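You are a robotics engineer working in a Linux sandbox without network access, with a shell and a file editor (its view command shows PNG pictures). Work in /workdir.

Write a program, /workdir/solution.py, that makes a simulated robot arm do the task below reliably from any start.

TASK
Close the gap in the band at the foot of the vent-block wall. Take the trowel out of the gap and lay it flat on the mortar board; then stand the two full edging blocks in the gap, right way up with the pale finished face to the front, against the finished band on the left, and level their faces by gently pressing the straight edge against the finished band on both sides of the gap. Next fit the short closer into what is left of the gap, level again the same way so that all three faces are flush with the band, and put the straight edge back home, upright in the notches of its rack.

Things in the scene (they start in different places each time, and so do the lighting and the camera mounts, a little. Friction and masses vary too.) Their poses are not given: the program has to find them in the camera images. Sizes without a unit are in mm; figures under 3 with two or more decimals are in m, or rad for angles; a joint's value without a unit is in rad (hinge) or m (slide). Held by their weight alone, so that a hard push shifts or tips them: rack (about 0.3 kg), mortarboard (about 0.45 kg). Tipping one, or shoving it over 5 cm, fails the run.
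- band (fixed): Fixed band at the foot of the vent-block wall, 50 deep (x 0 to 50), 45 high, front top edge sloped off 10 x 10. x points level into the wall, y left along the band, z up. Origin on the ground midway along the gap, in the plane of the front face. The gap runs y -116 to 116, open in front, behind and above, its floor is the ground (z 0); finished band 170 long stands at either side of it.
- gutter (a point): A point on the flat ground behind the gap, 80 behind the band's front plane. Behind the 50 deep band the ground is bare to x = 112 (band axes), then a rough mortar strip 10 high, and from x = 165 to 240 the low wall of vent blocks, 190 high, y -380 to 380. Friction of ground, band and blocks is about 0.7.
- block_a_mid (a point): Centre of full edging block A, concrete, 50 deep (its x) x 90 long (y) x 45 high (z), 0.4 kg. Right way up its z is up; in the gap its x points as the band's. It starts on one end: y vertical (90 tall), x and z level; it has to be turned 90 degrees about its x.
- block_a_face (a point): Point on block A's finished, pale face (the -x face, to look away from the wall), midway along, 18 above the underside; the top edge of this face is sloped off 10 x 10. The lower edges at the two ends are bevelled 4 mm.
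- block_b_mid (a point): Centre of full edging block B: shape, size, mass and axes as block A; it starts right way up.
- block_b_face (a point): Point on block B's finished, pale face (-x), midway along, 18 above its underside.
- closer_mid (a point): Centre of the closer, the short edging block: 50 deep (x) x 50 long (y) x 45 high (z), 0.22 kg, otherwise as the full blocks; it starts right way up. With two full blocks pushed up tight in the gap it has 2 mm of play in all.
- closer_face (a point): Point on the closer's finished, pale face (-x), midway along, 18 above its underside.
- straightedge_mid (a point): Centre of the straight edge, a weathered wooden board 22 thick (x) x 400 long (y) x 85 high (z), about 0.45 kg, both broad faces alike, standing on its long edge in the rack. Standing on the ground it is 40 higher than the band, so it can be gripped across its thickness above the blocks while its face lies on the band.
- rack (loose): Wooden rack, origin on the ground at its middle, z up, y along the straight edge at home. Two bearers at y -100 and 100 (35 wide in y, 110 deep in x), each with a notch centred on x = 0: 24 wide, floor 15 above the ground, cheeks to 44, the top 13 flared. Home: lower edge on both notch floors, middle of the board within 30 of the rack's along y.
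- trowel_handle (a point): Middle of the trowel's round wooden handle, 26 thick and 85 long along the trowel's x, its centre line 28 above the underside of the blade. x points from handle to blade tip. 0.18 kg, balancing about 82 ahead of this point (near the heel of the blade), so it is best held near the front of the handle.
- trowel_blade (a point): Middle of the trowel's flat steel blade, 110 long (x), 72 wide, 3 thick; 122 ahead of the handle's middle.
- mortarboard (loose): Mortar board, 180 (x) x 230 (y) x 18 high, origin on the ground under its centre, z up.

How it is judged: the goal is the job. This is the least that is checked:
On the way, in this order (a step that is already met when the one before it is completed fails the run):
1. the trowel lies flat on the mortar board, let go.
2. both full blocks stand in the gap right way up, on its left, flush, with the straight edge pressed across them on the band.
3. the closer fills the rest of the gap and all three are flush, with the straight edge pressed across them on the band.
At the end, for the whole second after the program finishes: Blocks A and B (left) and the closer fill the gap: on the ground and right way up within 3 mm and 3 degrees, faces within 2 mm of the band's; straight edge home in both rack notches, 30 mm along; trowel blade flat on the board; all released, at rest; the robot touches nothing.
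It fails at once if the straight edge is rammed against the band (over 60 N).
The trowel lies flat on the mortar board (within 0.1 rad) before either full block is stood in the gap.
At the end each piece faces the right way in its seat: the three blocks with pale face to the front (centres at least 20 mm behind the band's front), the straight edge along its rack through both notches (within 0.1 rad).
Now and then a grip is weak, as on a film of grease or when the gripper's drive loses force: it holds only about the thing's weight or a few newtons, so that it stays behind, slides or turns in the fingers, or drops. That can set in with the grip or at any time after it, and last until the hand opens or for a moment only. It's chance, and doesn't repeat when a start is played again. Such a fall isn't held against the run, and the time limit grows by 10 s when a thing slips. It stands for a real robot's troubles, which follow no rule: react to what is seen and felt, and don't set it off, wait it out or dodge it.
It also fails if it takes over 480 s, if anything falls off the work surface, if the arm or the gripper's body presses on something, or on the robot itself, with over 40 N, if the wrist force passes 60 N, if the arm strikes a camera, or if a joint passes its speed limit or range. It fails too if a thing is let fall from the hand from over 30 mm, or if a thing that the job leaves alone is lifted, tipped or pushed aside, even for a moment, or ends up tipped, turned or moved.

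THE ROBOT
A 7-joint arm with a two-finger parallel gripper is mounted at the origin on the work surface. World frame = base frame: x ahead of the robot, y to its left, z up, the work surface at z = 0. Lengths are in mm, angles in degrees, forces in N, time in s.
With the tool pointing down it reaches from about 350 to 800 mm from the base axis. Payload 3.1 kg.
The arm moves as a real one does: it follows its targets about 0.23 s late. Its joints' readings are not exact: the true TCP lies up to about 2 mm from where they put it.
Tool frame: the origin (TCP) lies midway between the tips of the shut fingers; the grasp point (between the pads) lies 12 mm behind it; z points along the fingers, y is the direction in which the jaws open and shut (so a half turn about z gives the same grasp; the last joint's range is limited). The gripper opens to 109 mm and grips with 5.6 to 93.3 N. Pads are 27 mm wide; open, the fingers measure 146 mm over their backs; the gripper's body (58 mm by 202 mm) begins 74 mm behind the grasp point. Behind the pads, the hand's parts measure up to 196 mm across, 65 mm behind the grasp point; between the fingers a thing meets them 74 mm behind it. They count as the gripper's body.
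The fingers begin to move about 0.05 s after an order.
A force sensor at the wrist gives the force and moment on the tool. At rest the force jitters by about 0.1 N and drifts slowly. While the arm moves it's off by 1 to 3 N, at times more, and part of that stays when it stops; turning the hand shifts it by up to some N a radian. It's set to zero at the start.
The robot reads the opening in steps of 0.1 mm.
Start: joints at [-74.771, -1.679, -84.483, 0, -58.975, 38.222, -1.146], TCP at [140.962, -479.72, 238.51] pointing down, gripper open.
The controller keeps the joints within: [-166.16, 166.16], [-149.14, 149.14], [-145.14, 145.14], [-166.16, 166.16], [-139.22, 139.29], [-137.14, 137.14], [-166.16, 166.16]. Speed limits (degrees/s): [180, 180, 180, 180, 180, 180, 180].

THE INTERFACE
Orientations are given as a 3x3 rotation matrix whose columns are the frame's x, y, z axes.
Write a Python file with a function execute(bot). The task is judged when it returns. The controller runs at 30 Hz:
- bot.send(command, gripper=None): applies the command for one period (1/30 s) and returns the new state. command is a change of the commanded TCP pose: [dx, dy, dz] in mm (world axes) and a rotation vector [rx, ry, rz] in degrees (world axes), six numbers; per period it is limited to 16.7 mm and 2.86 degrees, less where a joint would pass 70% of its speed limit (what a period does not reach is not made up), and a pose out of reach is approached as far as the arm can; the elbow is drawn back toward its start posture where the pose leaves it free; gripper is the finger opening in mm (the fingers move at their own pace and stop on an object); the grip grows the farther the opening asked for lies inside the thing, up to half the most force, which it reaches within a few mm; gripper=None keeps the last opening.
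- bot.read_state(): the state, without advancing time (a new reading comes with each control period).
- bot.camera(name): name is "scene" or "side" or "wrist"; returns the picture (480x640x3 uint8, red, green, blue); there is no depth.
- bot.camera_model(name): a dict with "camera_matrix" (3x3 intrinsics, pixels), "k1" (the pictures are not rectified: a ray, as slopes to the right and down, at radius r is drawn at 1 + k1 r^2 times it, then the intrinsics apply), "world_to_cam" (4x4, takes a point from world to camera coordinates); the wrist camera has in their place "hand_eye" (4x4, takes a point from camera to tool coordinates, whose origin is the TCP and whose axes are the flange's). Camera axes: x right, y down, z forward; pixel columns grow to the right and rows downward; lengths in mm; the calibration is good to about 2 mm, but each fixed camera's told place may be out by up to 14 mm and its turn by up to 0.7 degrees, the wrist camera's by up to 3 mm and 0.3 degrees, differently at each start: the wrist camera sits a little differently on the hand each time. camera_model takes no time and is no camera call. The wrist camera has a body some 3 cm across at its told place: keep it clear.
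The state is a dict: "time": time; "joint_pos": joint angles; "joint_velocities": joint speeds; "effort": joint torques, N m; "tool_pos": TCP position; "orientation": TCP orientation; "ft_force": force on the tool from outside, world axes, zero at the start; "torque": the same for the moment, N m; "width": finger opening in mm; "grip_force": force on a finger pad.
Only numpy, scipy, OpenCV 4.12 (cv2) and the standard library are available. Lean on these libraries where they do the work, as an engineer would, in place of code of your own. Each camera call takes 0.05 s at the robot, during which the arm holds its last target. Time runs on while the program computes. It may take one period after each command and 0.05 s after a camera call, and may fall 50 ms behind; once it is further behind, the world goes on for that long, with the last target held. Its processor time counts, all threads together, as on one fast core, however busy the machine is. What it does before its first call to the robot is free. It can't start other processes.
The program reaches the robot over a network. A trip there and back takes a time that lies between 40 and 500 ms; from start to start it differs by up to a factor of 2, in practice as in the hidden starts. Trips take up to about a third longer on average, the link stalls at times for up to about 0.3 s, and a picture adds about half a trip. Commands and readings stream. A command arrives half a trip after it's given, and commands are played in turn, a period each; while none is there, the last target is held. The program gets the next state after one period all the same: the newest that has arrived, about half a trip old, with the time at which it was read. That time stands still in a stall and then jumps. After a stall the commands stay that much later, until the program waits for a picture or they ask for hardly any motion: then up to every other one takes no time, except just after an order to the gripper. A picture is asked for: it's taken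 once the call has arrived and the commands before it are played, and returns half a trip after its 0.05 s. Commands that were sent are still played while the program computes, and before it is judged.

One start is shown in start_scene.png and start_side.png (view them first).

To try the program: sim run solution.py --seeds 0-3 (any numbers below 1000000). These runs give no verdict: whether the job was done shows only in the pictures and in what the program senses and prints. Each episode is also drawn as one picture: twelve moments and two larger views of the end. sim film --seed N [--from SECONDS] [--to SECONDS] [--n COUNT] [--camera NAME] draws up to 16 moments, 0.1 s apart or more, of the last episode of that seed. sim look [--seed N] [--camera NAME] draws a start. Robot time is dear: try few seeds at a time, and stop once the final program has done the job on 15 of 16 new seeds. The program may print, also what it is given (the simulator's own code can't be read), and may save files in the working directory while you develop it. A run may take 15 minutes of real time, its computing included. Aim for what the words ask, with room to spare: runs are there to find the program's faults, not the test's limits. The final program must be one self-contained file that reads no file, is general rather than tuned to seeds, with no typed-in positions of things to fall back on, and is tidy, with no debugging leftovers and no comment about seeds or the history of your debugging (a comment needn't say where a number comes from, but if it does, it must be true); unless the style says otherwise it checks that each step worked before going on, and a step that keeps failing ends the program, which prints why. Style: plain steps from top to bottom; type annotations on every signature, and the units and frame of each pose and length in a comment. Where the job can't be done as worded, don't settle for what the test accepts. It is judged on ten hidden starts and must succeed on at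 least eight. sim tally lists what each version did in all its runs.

View /workdir/start_scene.png

View /workdir/start_side.png

```bash
cd /workdir; ls -la; sim --help; sim run --help; sim film --help; sim look --help; nproc; python3 -V
```

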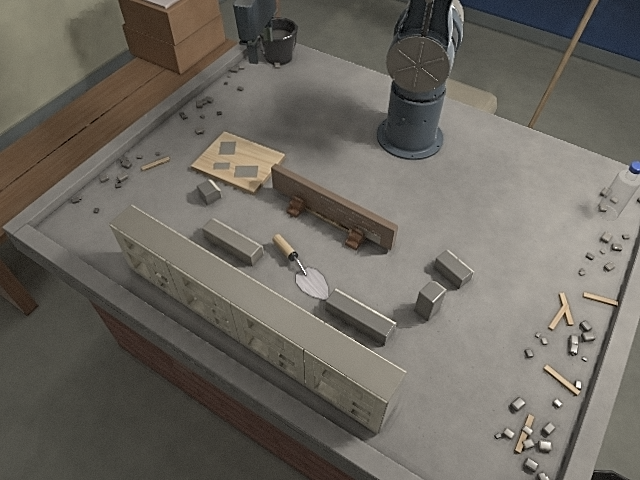

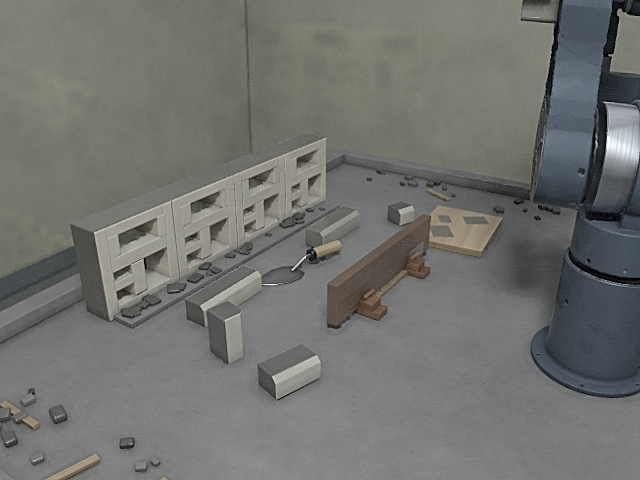

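```text
total 860
drwxr-xr-x  3 agent agent   4096 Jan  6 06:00 .
drwxr-xr-x 23 root  root    4096 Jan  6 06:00 ..
drwxr-xr-x  2 agent agent   4096 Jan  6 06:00 pics
-rw-r--r--  1 agent agent 453351 Jan  1  1970 start_scene.png
-rw-r--r--  1 agent agent 412465 Jan  1  1970 start_side.png
usage: sim [-h] {run,look,film,tally} ...

positional arguments:
  {run,look,film,tally}

options:
  -h, --help            show this help message and exit
usage: sim run [-h] [--seeds SEEDS] [--film] program

positional arguments:
  program

options:
  -h, --help     show this help message and exit
  --seeds SEEDS
  --film
usage: sim film [-h] [--seed SEED] [--from START] [--to STOP] [--n N]
                [--camera CAMERA]

options:
  -h, --help       show this help message and exit
  --seed SEED
  --from START
  --to STOP
  --n N
  --camera CAMERA
usage: sim look [-h] [--seed SEED] [--camera CAMERA]

options:
  -h, --help       show this help message and exit
  --seed SEED
  --camera CAMERA
4
Python 3.13.15
```

```bash
cd /workdir; for s in 0 1 2 3 4 5; do sim look --seed $s; done; sim look --seed 0 --camera wrist; ls pics; sim tally; python3 -c "import cv2,scipy,numpy;print(cv2.__version__,scipy.__version__,numpy.__version__)"; pip list 2>/dev/null
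```

```text
picture: /workdir/pics/look_1.png
picture: /workdir/pics/look_2.png
picture: /workdir/pics/look_3.png
picture: /workdir/pics/look_4.png
picture: /workdir/pics/look_5.png
picture: /workdir/pics/look_6.png
picture: /workdir/pics/look_7.png
look_1.png
look_2.png
look_3.png
look_4.png
look_5.png
look_6.png
look_7.png
no runs yet
4.12.0 1.16.1 2.3.5
```

```bash
cd /workdir; python3 -c "
import cv2,numpy as np
I=[cv2.imread(f'pics/look_{i}.png') for i in range(1,8)]
print([i.shape for i in I])
cv2.imwrite('m.png',np.vstack([np.hstack(I[0:3]),np.hstack(I[3:6])]))
"
```

View /workdir/m.png

View /workdir/pics/look_7.png

```text
[(480, 640, 3), (480, 640, 3), (480, 640, 3), (480, 640, 3), (480, 640, 3), (480, 640, 3), (480, 640, 3)]
```

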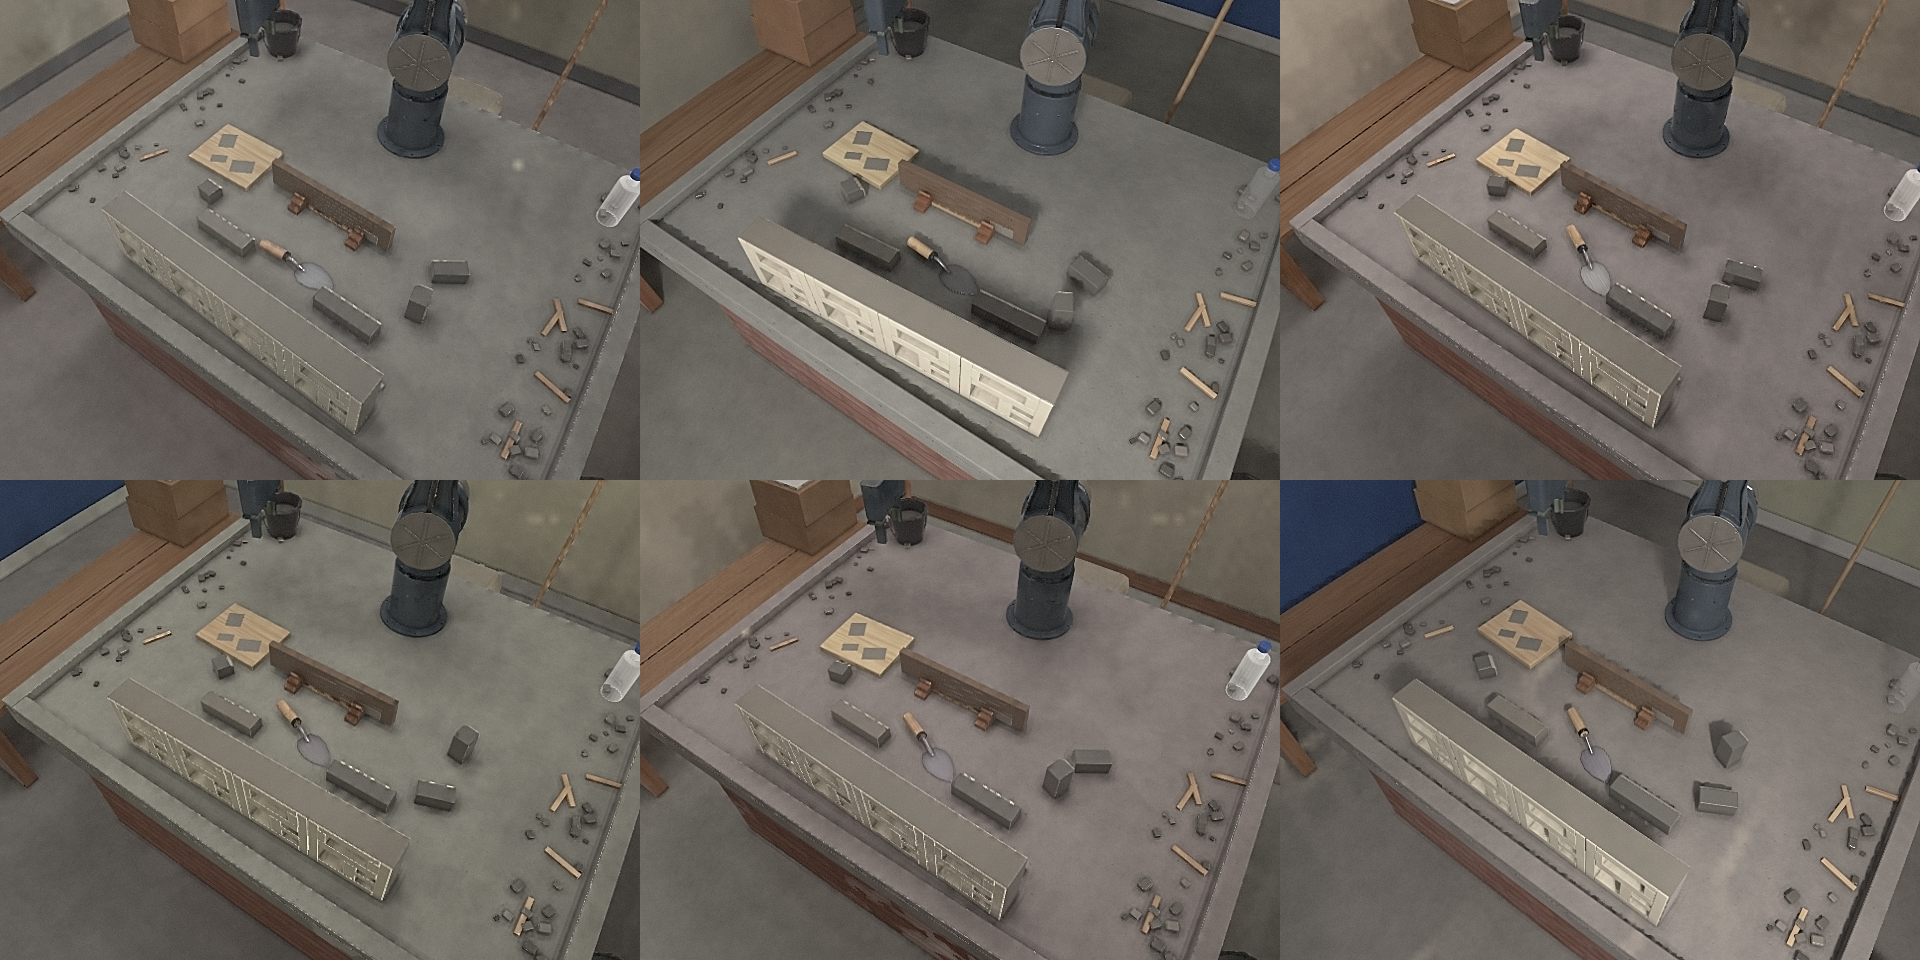

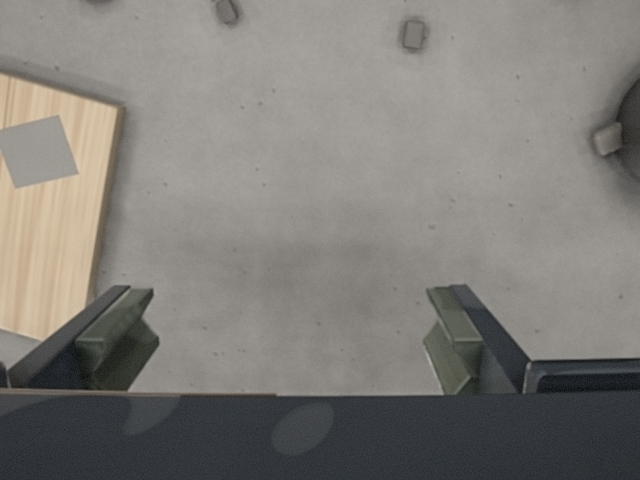

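```bash
cd /workdir; mkdir -p d; cat > p0.py <<'E'
import numpy as np, pickle, cv2
np.set_printoptions(precision=3,suppress=True,linewidth=150)
def execute(bot):
    s=bot.read_state(); print(s)
    M={n:bot.camera_model(n) for n in ("scene","side","wrist")}
    print(M)
    for i in range(3):
        t=bot.read_state()['time']; bot.camera('scene'); print(t,bot.read_state()['time'])
E
sim run p0.py --seeds 0
```

```text
seed 0: ran (2.82 s)
  peaks (forces smoothed over 0.04 s; joint_speed as a share of its limit): {'wrist_N': 0.62, 'joint_speed': 0.0}
  printed:
    {'time': 0.0, 'joint_pos': array([-74.772,  -1.261, -85.159,   0.077, -59.109,  38.222,  -1.145]), 'joint_velocities': array([-0.145, -0.376,  0.238, -0.048,  0.248,  0.171,  0.031]), 'effort': array([ -0.002, -48.657,  49.378,  -2.611,   3.633,  -0.037,   0.007]), 'tool_pos': array([ 139.712, -472.657,  228.753]), 'orientation': array([[-0.282,  0.959, -0.004],
           [ 0.959,  0.282,  0.021],
           [ 0.021,  0.002, -1.   ]]), 'ft_force': array([0., 0., 0.]), 'torque': array([-0.003, -0.002, -0.005]), 'grip_force': 0.0, 'width': 109.36800000000001}
    {'scene': {'camera_matrix': array([[520.88 ,   0.   , 311.576],
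           [  0.   , 520.88 , 236.994],
           [  0.   ,   0.   ,   1.   ]]), 'k1': -0.05994358514036679, 'world_to_cam': array([[  -0.567,    0.824,    0.014,  303.567],
           [   0.654,    0.46 ,   -0.601, -316.647],
           [  -0.501,   -0.332,   -0.799, 1677.082],
           [   0.   ,    0.   ,    0.   ,    1.   ]])}, 'side': {'camera_matrix': array([[596.564,   0.   , 322.253],
           [  0.   , 596.564, 247.741],
           [  0.   ,   0.   ,   1.   ]]), 'k1': -0.12368033366834986, 'world_to_cam': array([[  -0.845,   -0.534,    0.019,  466.337],
           [  -0.245,    0.355,   -0.902,  186.914],
           [   0.475,   -0.767,   -0.431, 1013.761],
           [   0.   ,    0.   ,    0.   ,    1.   ]])}, 'wrist': {'camera_matrix': array([[472.289,   0.   , 330.676],
           [  0.   , 472.289, 237.067],
           [  0.   ,   0.   ,   1.   ]]), 'k1': -0.06067266694886852, 'hand_eye': array([[  -0.001,    0.961,    0.275,  -82.512],
           [  -1.   ,   -0.001,   -0.001,  -16.455],
           [  -0.001,   -0.275,    0.961, -176.134],
           [   0.   ,    0.   ,    0.   ,    1.   ]])}}
    0.0 0.35
    0.35 0.8583
    0.8583 1.375
1 run
```

```bash
cd /workdir; cat > p1.py <<'E'
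import numpy as np, pickle, cv2, time
from scipy.spatial.transform import Rotation as Rot
np.set_printoptions(precision=2,suppress=True,linewidth=150)
def down(yaw,tilt=0,roll=0):
    # yaw of tool x
    return Rot.from_euler('z',yaw,degrees=True).as_matrix()@np.diag([1.,-1,-1])@Rot.from_euler('yx',[tilt,roll],degrees=True).as_matrix()
def execute(bot):
    s=bot.read_state()
    M={n:bot.camera_model(n) for n in ("scene","side","wrist")}
    log=[];shots=[]
    C=[s['tool_pos'].copy(),s['orientation'].copy()]
    def send(d,g=None):
        s=bot.send(d,g); log.append((C[0].copy(),C[1].copy(),s)); return s
    def move(p,R):
        p=np.array(p,float);dp=p-C[0];rv=Rot.from_matrix(R@C[1].T).as_rotvec(degrees=True)
        n=int(max(np.linalg.norm(dp)/250,np.linalg.norm(rv)/50,0.4)*30*1.5)
        u=np.linspace(0,1,n+1);u=u*u*(3-2*u)
        for k in np.diff(u):
            C[0]=C[0]+dp*k;C[1]=Rot.from_rotvec(rv*k,degrees=True).as_matrix()@C[1]
            send(np.r_[dp*k,rv*k])
        for i in range(30): s=send(np.zeros(6))
        print(s['time'],p,s['tool_pos']-p,Rot.from_matrix(s['orientation']@R.T).as_rotvec(degrees=True),s['joint_pos'],s['ft_force'])
    def shot():
        im=bot.camera('wrist');s=send(np.zeros(6));shots.append(('wrist',im,s))
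    for n in('scene','side'): shots.append((n,bot.camera(n),s))
    move(C[0],C[1])
    for p,R in [((300,-380,340),down(130)),((450,-280,340),down(180)),((480,-150,340),down(180)),((480,0,340),down(180)),((480,150,340),down(180)),((450,300,340),down(180)),
                ((450,250,340),down(270)),((500,0,340),down(270)),((500,0,340),down(180,15,15)),((500,0,340),down(90)),((450,-250,340),down(90)),((450,-250,340),down(90,30)),((450,-250,340),down(90,-30))]:
        move(p,R);shot()
    pickle.dump((M,log,shots),open(f'd/s_{int(M["wrist"]["camera_matrix"][0,0]*1000)}.pk','wb'))
E
sim run p1.py --seeds 0-1; ls d pics
```

```text
seed 0: ran (44.72 s, 0.07 s of it while the program computed)
  peaks (forces smoothed over 0.04 s; joint_speed as a share of its limit): {'wrist_N': 1.67, 'joint_speed': 0.29}
  printed:
    2.4167 [ 139.71 -472.66  228.75] [-0.02  0.19 -0.2 ] [0.03 0.01 0.  ] [-74.77  -1.25 -85.17   0.08 -59.11  38.23  -1.15] [ 0.04  0.17 -0.56]
    4.7 [ 300. -380.  340.] [ 0.7  -7.17  9.55] [-0.98 -0.69 -0.06] [-53.29  -3.98 -73.69  -0.04 -61.77  47.32  -3.25] [-1.23  0.12 -0.51]
    7.775 [ 450. -280.  340.] [ 1.01 -7.28  9.8 ] [-0.11 -1.23 -0.05] [-34.12   3.48 -67.     0.63 -57.9   50.54 -33.87] [-2.6  -1.   -0.51]
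    10.1167 [ 480. -150.  340.] [ 1.14 -7.51  9.73] [-0.1  -1.22 -0.05] [-19.57  -1.41 -71.48   0.33 -60.21  48.53 -19.4 ] [-2.41 -1.3  -0.41]
    12.5583 [480.   0. 340.] [ 1.26 -7.67 10.03] [-0.11 -1.26 -0.06] [ -2.03  -5.57 -75.05  -0.07 -62.31  46.95  -1.99] [-2.6  -0.92 -0.39]
    15.025 [480. 150. 340.] [ 1.31 -7.67  9.77] [-0.11 -1.23 -0.06] [ 15.76  -2.04 -72.02  -0.46 -60.63  48.24  15.67] [-2.69 -1.24 -0.56]
    17.5083 [450. 300. 340.] [ 1.52 -7.73  9.86] [-0.11 -1.24 -0.07] [ 32.54   4.13 -66.42  -0.8  -57.51  50.95  32.35] [-2.59 -1.28 -0.54]
    21.7417 [450. 250. 340.] [ 1.25 -7.03  9.77] [ 1.23 -0.1  -0.01] [ 26.16   0.23 -69.97   1.12 -59.55  49.61 -63.45] [-1.6  -4.03 -0.35]
    24.75 [500.   0. 340.] [ 1.19 -6.48  9.8 ] [ 1.24 -0.11  0.04] [ -3.11  -0.92 -70.93   1.32 -60.44  49.5  -92.71] [-1.83 -4.09 -0.39]
    29.1 [500.   0. 340.] [ 1.38 -6.84  9.87] [-0.08 -1.22  0.4 ] [ 10.14  16.85 -55.44 -14.37 -57.75  65.63   5.61] [-2.61 -0.88 -0.06]
    33.5917 [500.   0. 340.] [ 1.22 -7.17  9.73] [-1.23  0.12  0.01] [ -0.74  -0.71 -70.82  -1.31 -60.21  49.79  88.8 ] [ 0.8   0.21 -0.23]
    36.6917 [ 450. -250.  340.] [ 1.52 -6.25  9.87] [-1.22  0.09  0.06] [-29.63   1.54 -68.8   -1.17 -58.95  50.19  59.92] [ 0.69  0.42 -0.63]
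    39.125 [ 450. -250.  340.] [ 1.62 -6.9  10.38] [-1.34  0.03  0.09] [-48.83  22.08 -52.11  22.89 -55.9   70.06  51.35] [0.48 0.09 0.6 ]
    42.4833 [ 450. -250.  340.] [ 1.11 -7.28  9.9 ] [-1.19  0.06 -0.1 ] [ -1.8   -9.69 -87.54 -31.67 -60.87  38.67  82.18] [ 0.75 -0.59 -1.41]
seed 1: ran (44.59 s)
  peaks (forces smoothed over 0.04 s; joint_speed as a share of its limit): {'wrist_N': 1.66, 'joint_speed': 0.29}
  printed:
    2.4917 [ 139.71 -472.64  228.74] [-0.03  0.17 -0.18] [ 0.03  0.01 -0.  ] [-74.77  -1.25 -85.17   0.08 -59.11  38.23  -1.15] [-0.04  0.37 -0.25]
    4.7667 [ 300. -380.  340.] [ 0.76 -7.18  9.59] [-0.99 -0.69 -0.06] [-53.29  -3.98 -73.69  -0.04 -61.76  47.33  -3.24] [ 0.31  0.87 -0.35]
    7.7833 [ 450. -280.  340.] [ 1.03 -7.29  9.81] [-0.1  -1.23 -0.05] [-34.12   3.48 -67.     0.63 -57.9   50.54 -33.87] [ 0.29  1.81 -0.18]
    10.1417 [ 480. -150.  340.] [ 1.14 -7.55  9.75] [-0.1  -1.23 -0.06] [-19.57  -1.41 -71.48   0.33 -60.21  48.53 -19.41] [ 0.52  1.78 -0.08]
    12.6 [480.   0. 340.] [ 1.26 -7.71 10.02] [-0.11 -1.26 -0.07] [ -2.04  -5.57 -75.04  -0.07 -62.31  46.95  -1.99] [0.47 2.   0.08]
    15.05 [480. 150. 340.] [ 1.32 -7.64  9.79] [-0.11 -1.23 -0.06] [ 15.77  -2.04 -72.02  -0.46 -60.63  48.23  15.68] [ 0.41  2.11 -0.23]
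    17.5167 [450. 300. 340.] [ 1.48 -7.62  9.84] [-0.11 -1.24 -0.06] [ 32.55   4.13 -66.42  -0.8  -57.51  50.95  32.35] [ 0.69  2.03 -0.32]
    21.7333 [450. 250. 340.] [ 1.26 -7.04  9.78] [ 1.23 -0.1  -0.02] [ 26.16   0.23 -69.97   1.12 -59.55  49.61 -63.45] [-1.44  3.01 -0.08]
    24.8 [500.   0. 340.] [ 1.21 -6.56  9.81] [ 1.24 -0.11  0.04] [ -3.13  -0.92 -70.93   1.32 -60.44  49.5  -92.71] [-1.48  3.23 -0.39]
    29.1667 [500.   0. 340.] [ 1.53 -6.92 10.01] [-0.08 -1.23  0.36] [ 10.13  16.85 -55.44 -14.37 -57.67  65.7    5.64] [ 0.87  2.42 -0.75]
    33.55 [500.   0. 340.] [ 1.25 -7.13  9.74] [-1.23  0.11 -0.01] [ -0.74  -0.72 -70.82  -1.31 -60.22  49.77  88.82] [-0.4   0.21 -0.1 ]
    36.5333 [ 450. -250.  340.] [ 1.46 -6.43  9.84] [-1.22  0.09  0.05] [-29.65   1.55 -68.79  -1.17 -58.94  50.19  59.92] [-0.47  0.27 -0.14]
    39.0167 [ 450. -250.  340.] [ 1.6  -6.96 10.38] [-1.33  0.04  0.08] [-48.84  22.09 -52.11  22.89 -55.89  70.07  51.35] [-0.51 -0.24 -1.09]
    42.375 [ 450. -250.  340.] [ 1.07 -7.33  9.99] [-1.18  0.05 -0.12] [ -1.82  -9.7  -87.54 -31.66 -60.85  38.7   82.17] [-0.42  0.82  0.53]
seed 0 drawn, picture: /workdir/pics/film_3_0.png
seed 1 drawn, picture: /workdir/pics/film_3_1.png
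2 run
d:
s_472289.pk

pics:
film_3_0.png
film_3_1.png
look_1.png
look_2.png
look_3.png
look_4.png
look_5.png
look_6.png
look_7.png
```

```bash
cd /workdir; cat > mont.py <<'E'
import cv2,numpy as np
def mont(I,f='m.png',c=4):
    I=list(I)
    while len(I)%c: I.append(np.zeros_like(I[0]))
    cv2.imwrite(f,np.vstack([np.hstack(I[i:i+c]) for i in range(0,len(I),c)])[:,:,::-1])
E
python3 -c "
import pickle;from mont import *
M,log,sh=pickle.load(open('d/s_472289.pk','rb'))
print(M)
mont([s[1] for s in sh[:12]],c=3)"
```

View /workdir/m.png

View /workdir/pics/film_3_0.png

```text
{'scene': {'camera_matrix': array([[520.88009745,   0.        , 311.57640496],
       [  0.        , 520.88009745, 236.99396227],
       [  0.        ,   0.        ,   1.        ]]), 'k1': -0.05994358514036679, 'world_to_cam': array([[-5.43611090e-01,  8.39299835e-01,  7.92276559e-03,
         2.94203688e+02],
       [ 6.68116432e-01,  4.38411264e-01, -6.01178840e-01,
        -3.47050336e+02],
       [-5.08042731e-01, -3.21514155e-01, -7.99075236e-01,
         1.64103747e+03],
       [ 0.00000000e+00,  0.00000000e+00,  0.00000000e+00,
         1.00000000e+00]])}, 'side': {'camera_matrix': array([[596.56399216,   0.        , 322.25342273],
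       [  0.        , 596.56399216, 247.74144535],
       [  0.        ,   0.        ,   1.        ]]), 'k1': -0.12368033366834986, 'world_to_cam': array([[-8.57776350e-01, -5.13736836e-01, -1.71521717e-02,
         4.74796169e+02],
       [-2.09551304e-01,  3.79963891e-01, -9.00952658e-01,
         1.72531859e+02],
       [ 4.69369774e-01, -7.69221623e-01, -4.33578263e-01,
         1.03423081e+03],
       [ 0.00000000e+00,  0.00000000e+00,  0.00000000e+00,
         1.00000000e+00]])}, 'wrist': {'camera_matrix': array([[472.28939882,   0.        , 330.67640467],
       [  0.        , 472.28939882, 237.06662144],
       [  0.        ,   0.        ,   1.        ]]), 'k1': -0.06067266694886852, 'hand_eye': array([[-8.86533059e-04,  9.61466826e-01,  2.74919544e-01,
        -8.25121720e+01],
       [-9.99999285e-01, -6.31606290e-04, -1.01580239e-03,
        -1.64539362e+01],
       [-8.03019385e-04, -2.74920248e-01,  9.61466698e-01,
        -1.76137111e+02],
       [ 0.00000000e+00,  0.00000000e+00,  0.00000000e+00,
         1.00000000e+00]])}}
```

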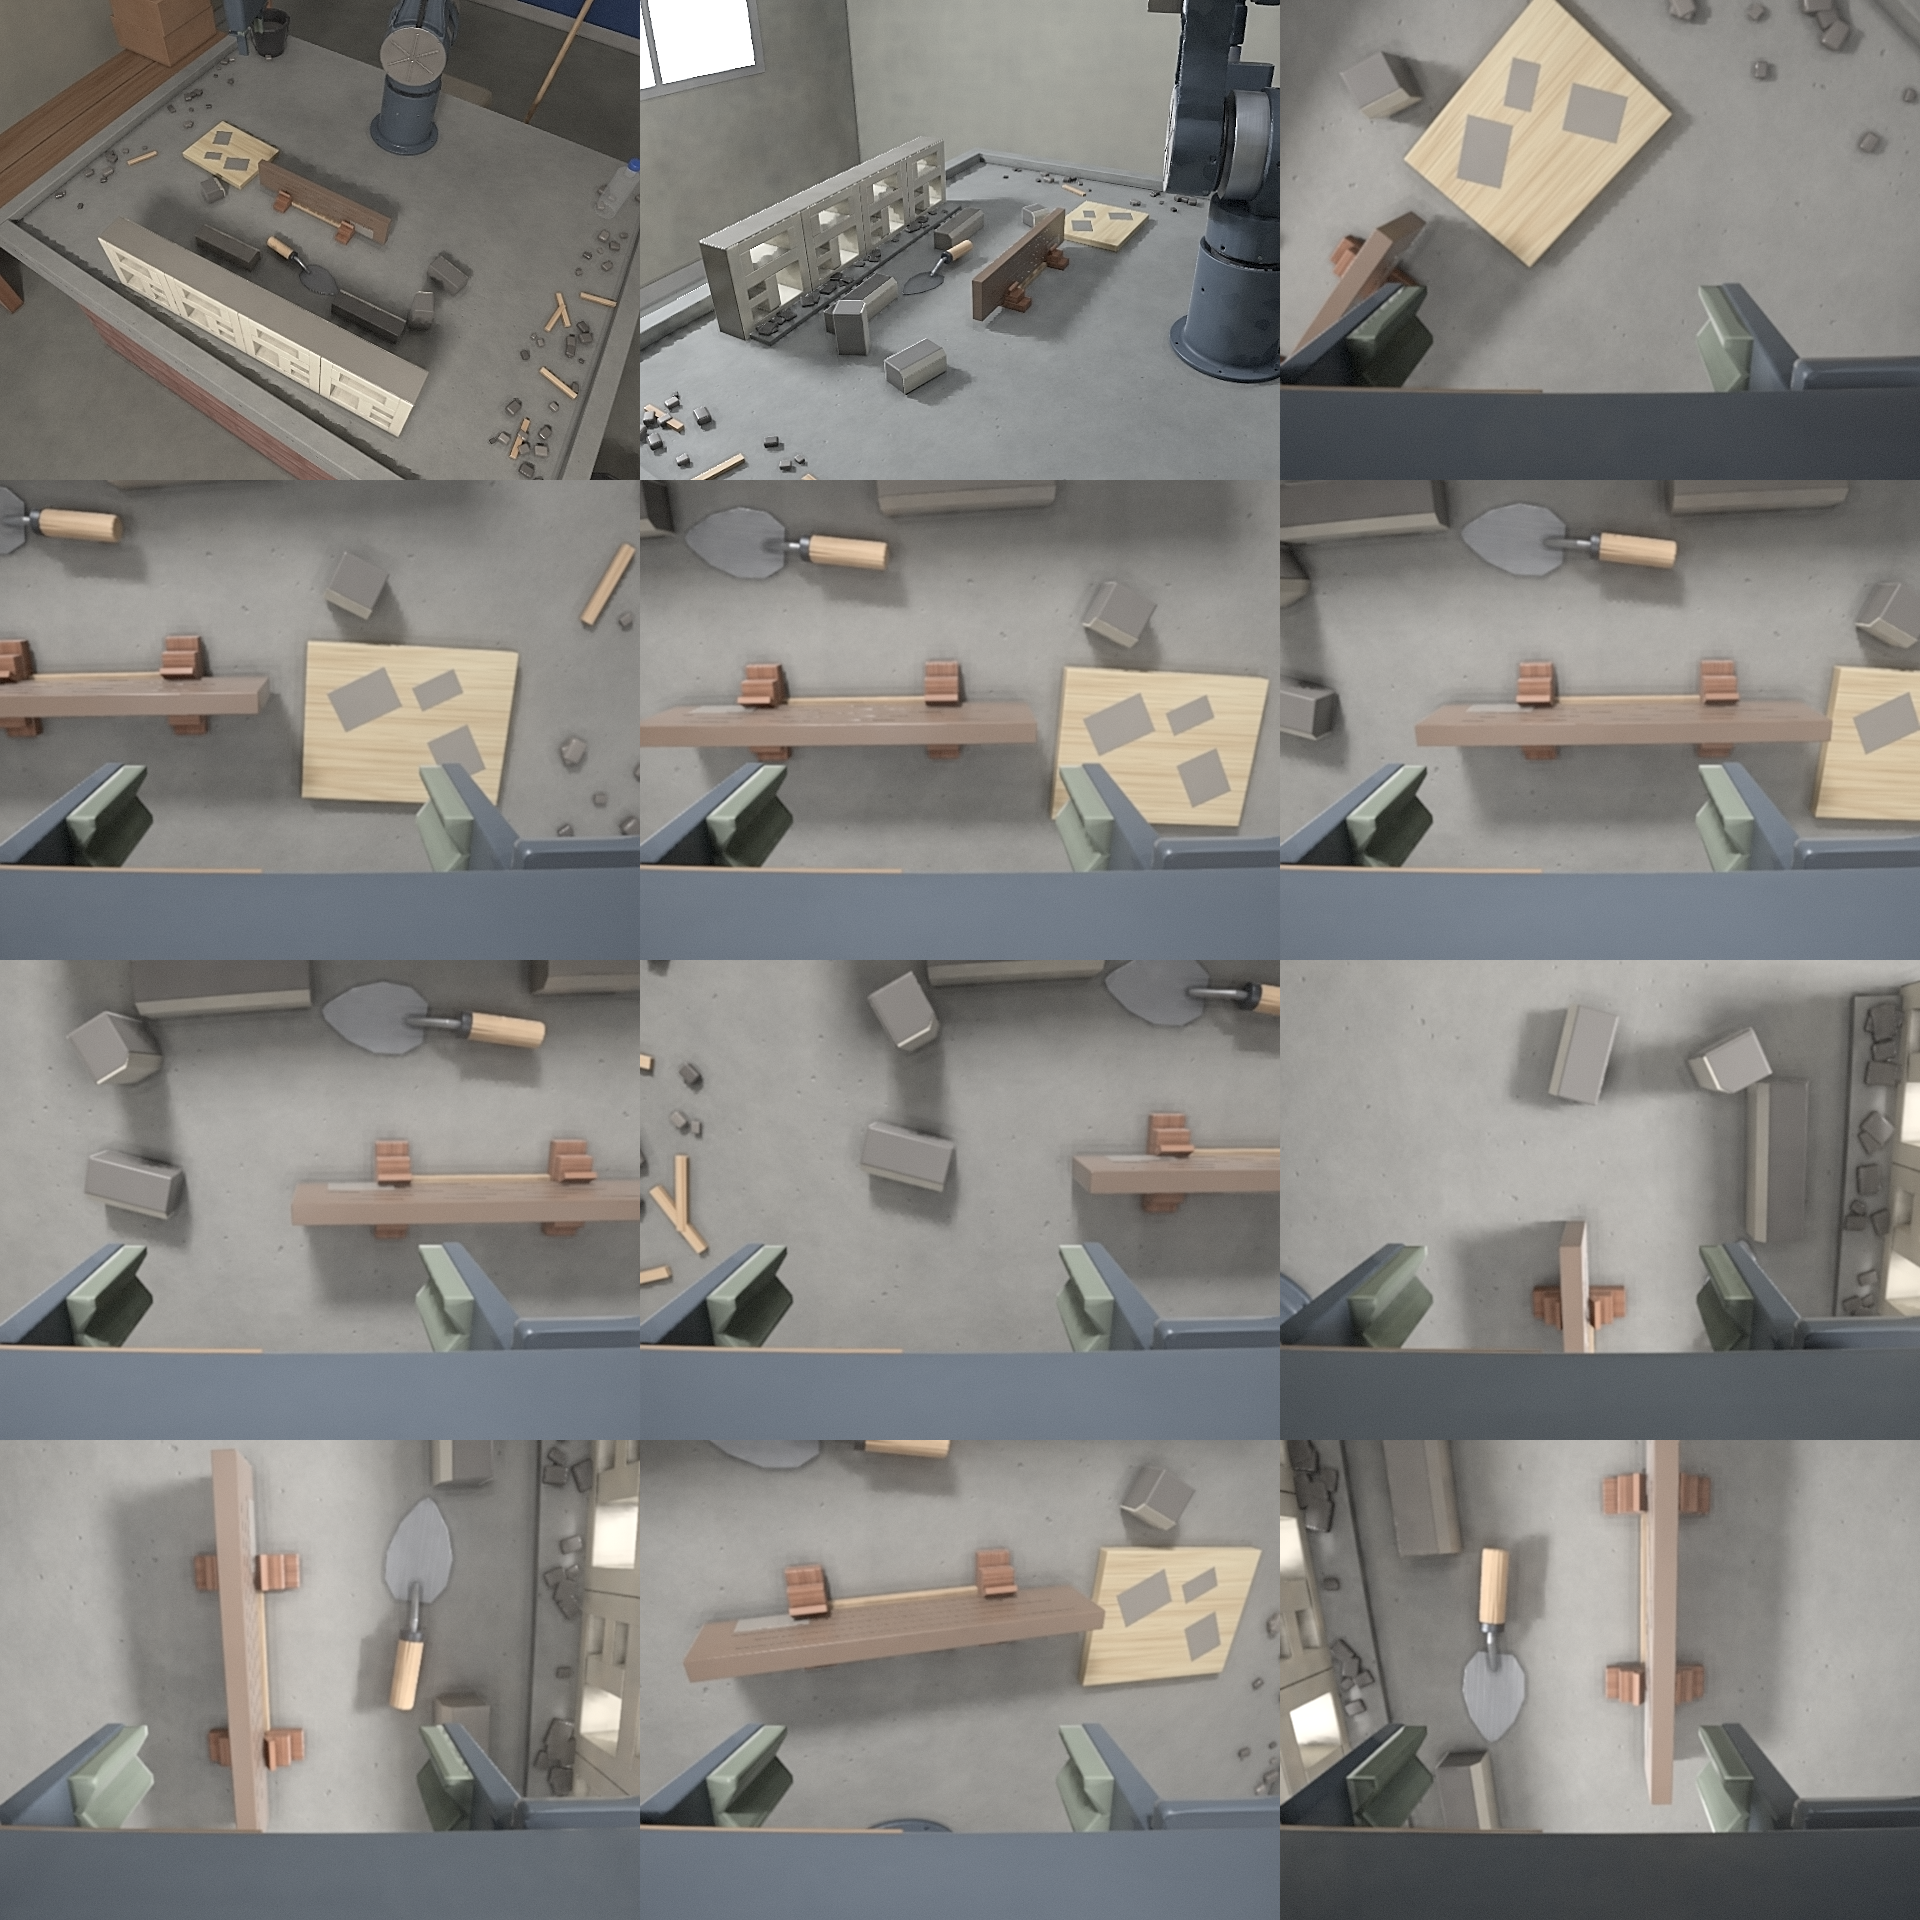

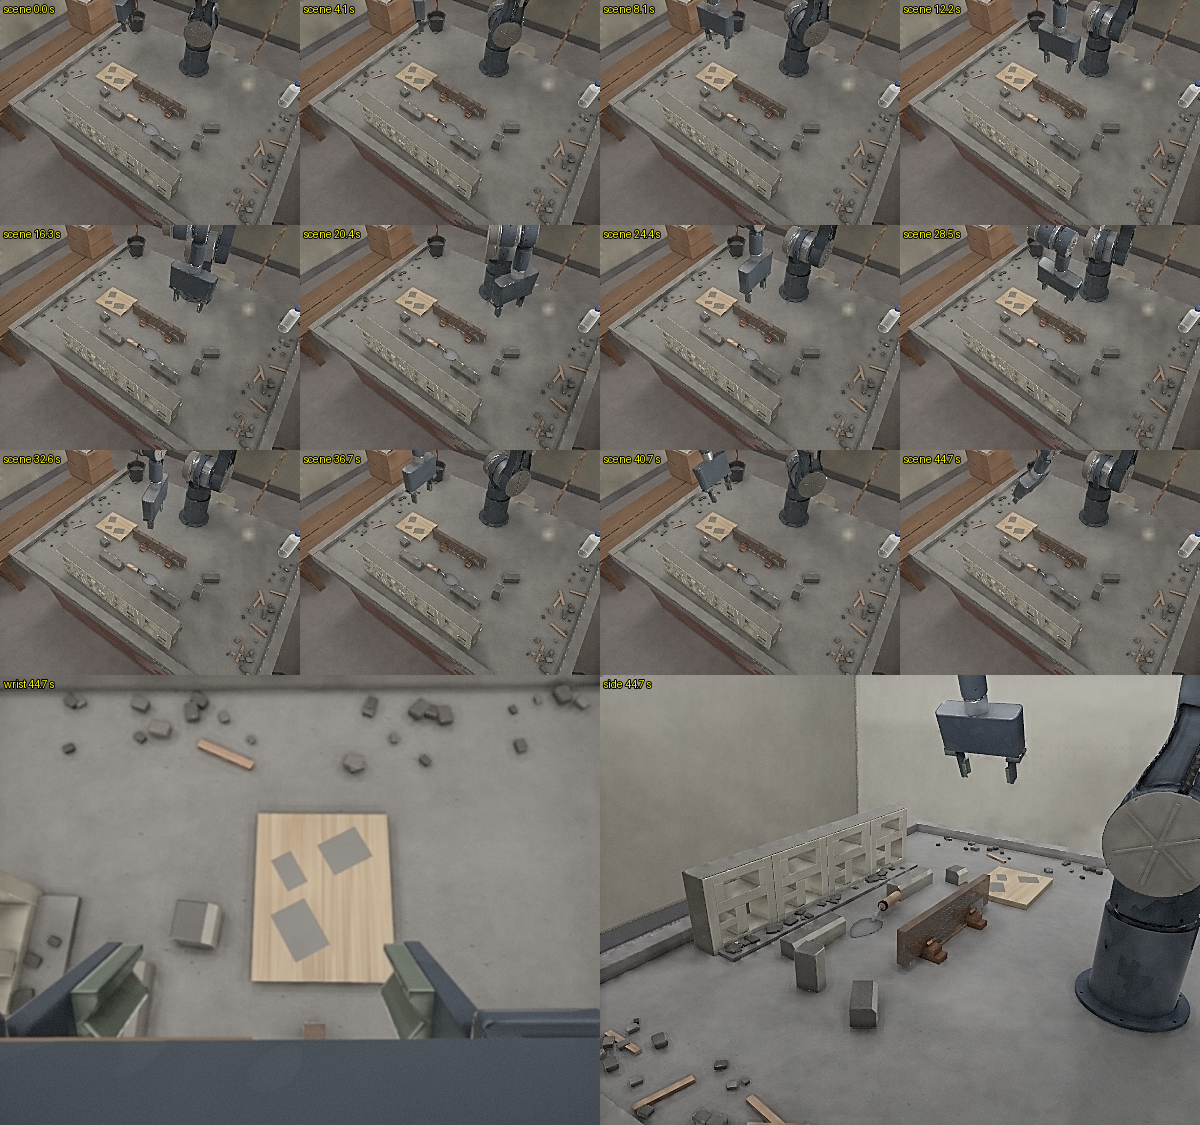

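```bash
cd /workdir; cat > kin.py <<'E'
import pickle,numpy as np
from scipy.spatial.transform import Rotation as Rot
from scipy.optimize import least_squares
np.set_printoptions(precision=3,suppress=True,linewidth=150)
M,log,sh=pickle.load(open('d/s_472289.pk','rb'))
S=[l[2] for l in log[::10]]
Q=np.radians([s['joint_pos'] for s in S]);P=np.array([s['tool_pos'] for s in S]);RR=np.array([s['orientation'] for s in S])
import itertools
def fk(Q,ax,off):
    R=np.tile(np.eye(3),(len(Q),1,1));p=np.zeros((len(Q),3))
    for i in range(7):
        p=p+R@off[i];R=R@Rot.from_rotvec(Q[:,i:i+1]*ax[i]).as_matrix()
    return p+R@off[7],R
X,Y,Z=np.eye(3)
best=[]
for a4 in(Z,-Z,X,-X):
  for a7 in (Z,-Z,X,-X):
    ax=[Z,Y,-Y,a4,-Y,Y,a7]
    p,R=fk(Q,ax,np.zeros((8,3)));D=R.transpose(0,2,1)@RR
    best.append((D.std(0).sum(),ax,D.mean(0)))
best.sort(key=lambda b:b[0]);print(best[0]);ax=best[0][1]
r=least_squares(lambda o:np.r_[(fk(Q,ax,o.reshape(8,3))[0]-P).ravel(),o*1e-3],np.zeros(24));print(r.x.reshape(8,3),np.abs(r.fun[:-24]).max())
E
python3 kin.py; python3 -c "
import pickle;from mont import *
M,log,sh=pickle.load(open('d/s_472289.pk','rb'))
z=lambda i,x,y:cv2.resize(sh[i][1][y:y+160,x:x+213],(640,480),interpolation=cv2.INTER_CUBIC)
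mont([z(8,250,20),z(8,380,20),z(7,170,0),z(6,30,20),z(3,250,20),z(7,170,120)],c=3)"
```

View /workdir/m.png

```text
(np.float64(1.5976248851260014e-15), [array([0., 0., 1.]), array([0., 1., 0.]), array([-0., -1., -0.]), array([0., 0., 1.]), array([-0., -1., -0.]), array([0., 1., 0.]), array([0., 0., 1.])], array([[ 1., -0., -0.],
       [ 0.,  1.,  0.],
       [ 0., -0.,  1.]]))
[[  0.      0.    182.98 ]
 [ -0.002   5.66  182.98 ]
 [  0.003   5.66  296.135]
 [ -0.005   5.66  214.352]
 [ -0.001  -2.325 214.352]
 [ -0.002  -2.328 134.559]
 [  0.002  -2.326 185.727]
 [ -0.     -0.    185.727]] 0.0003075219516972538
```

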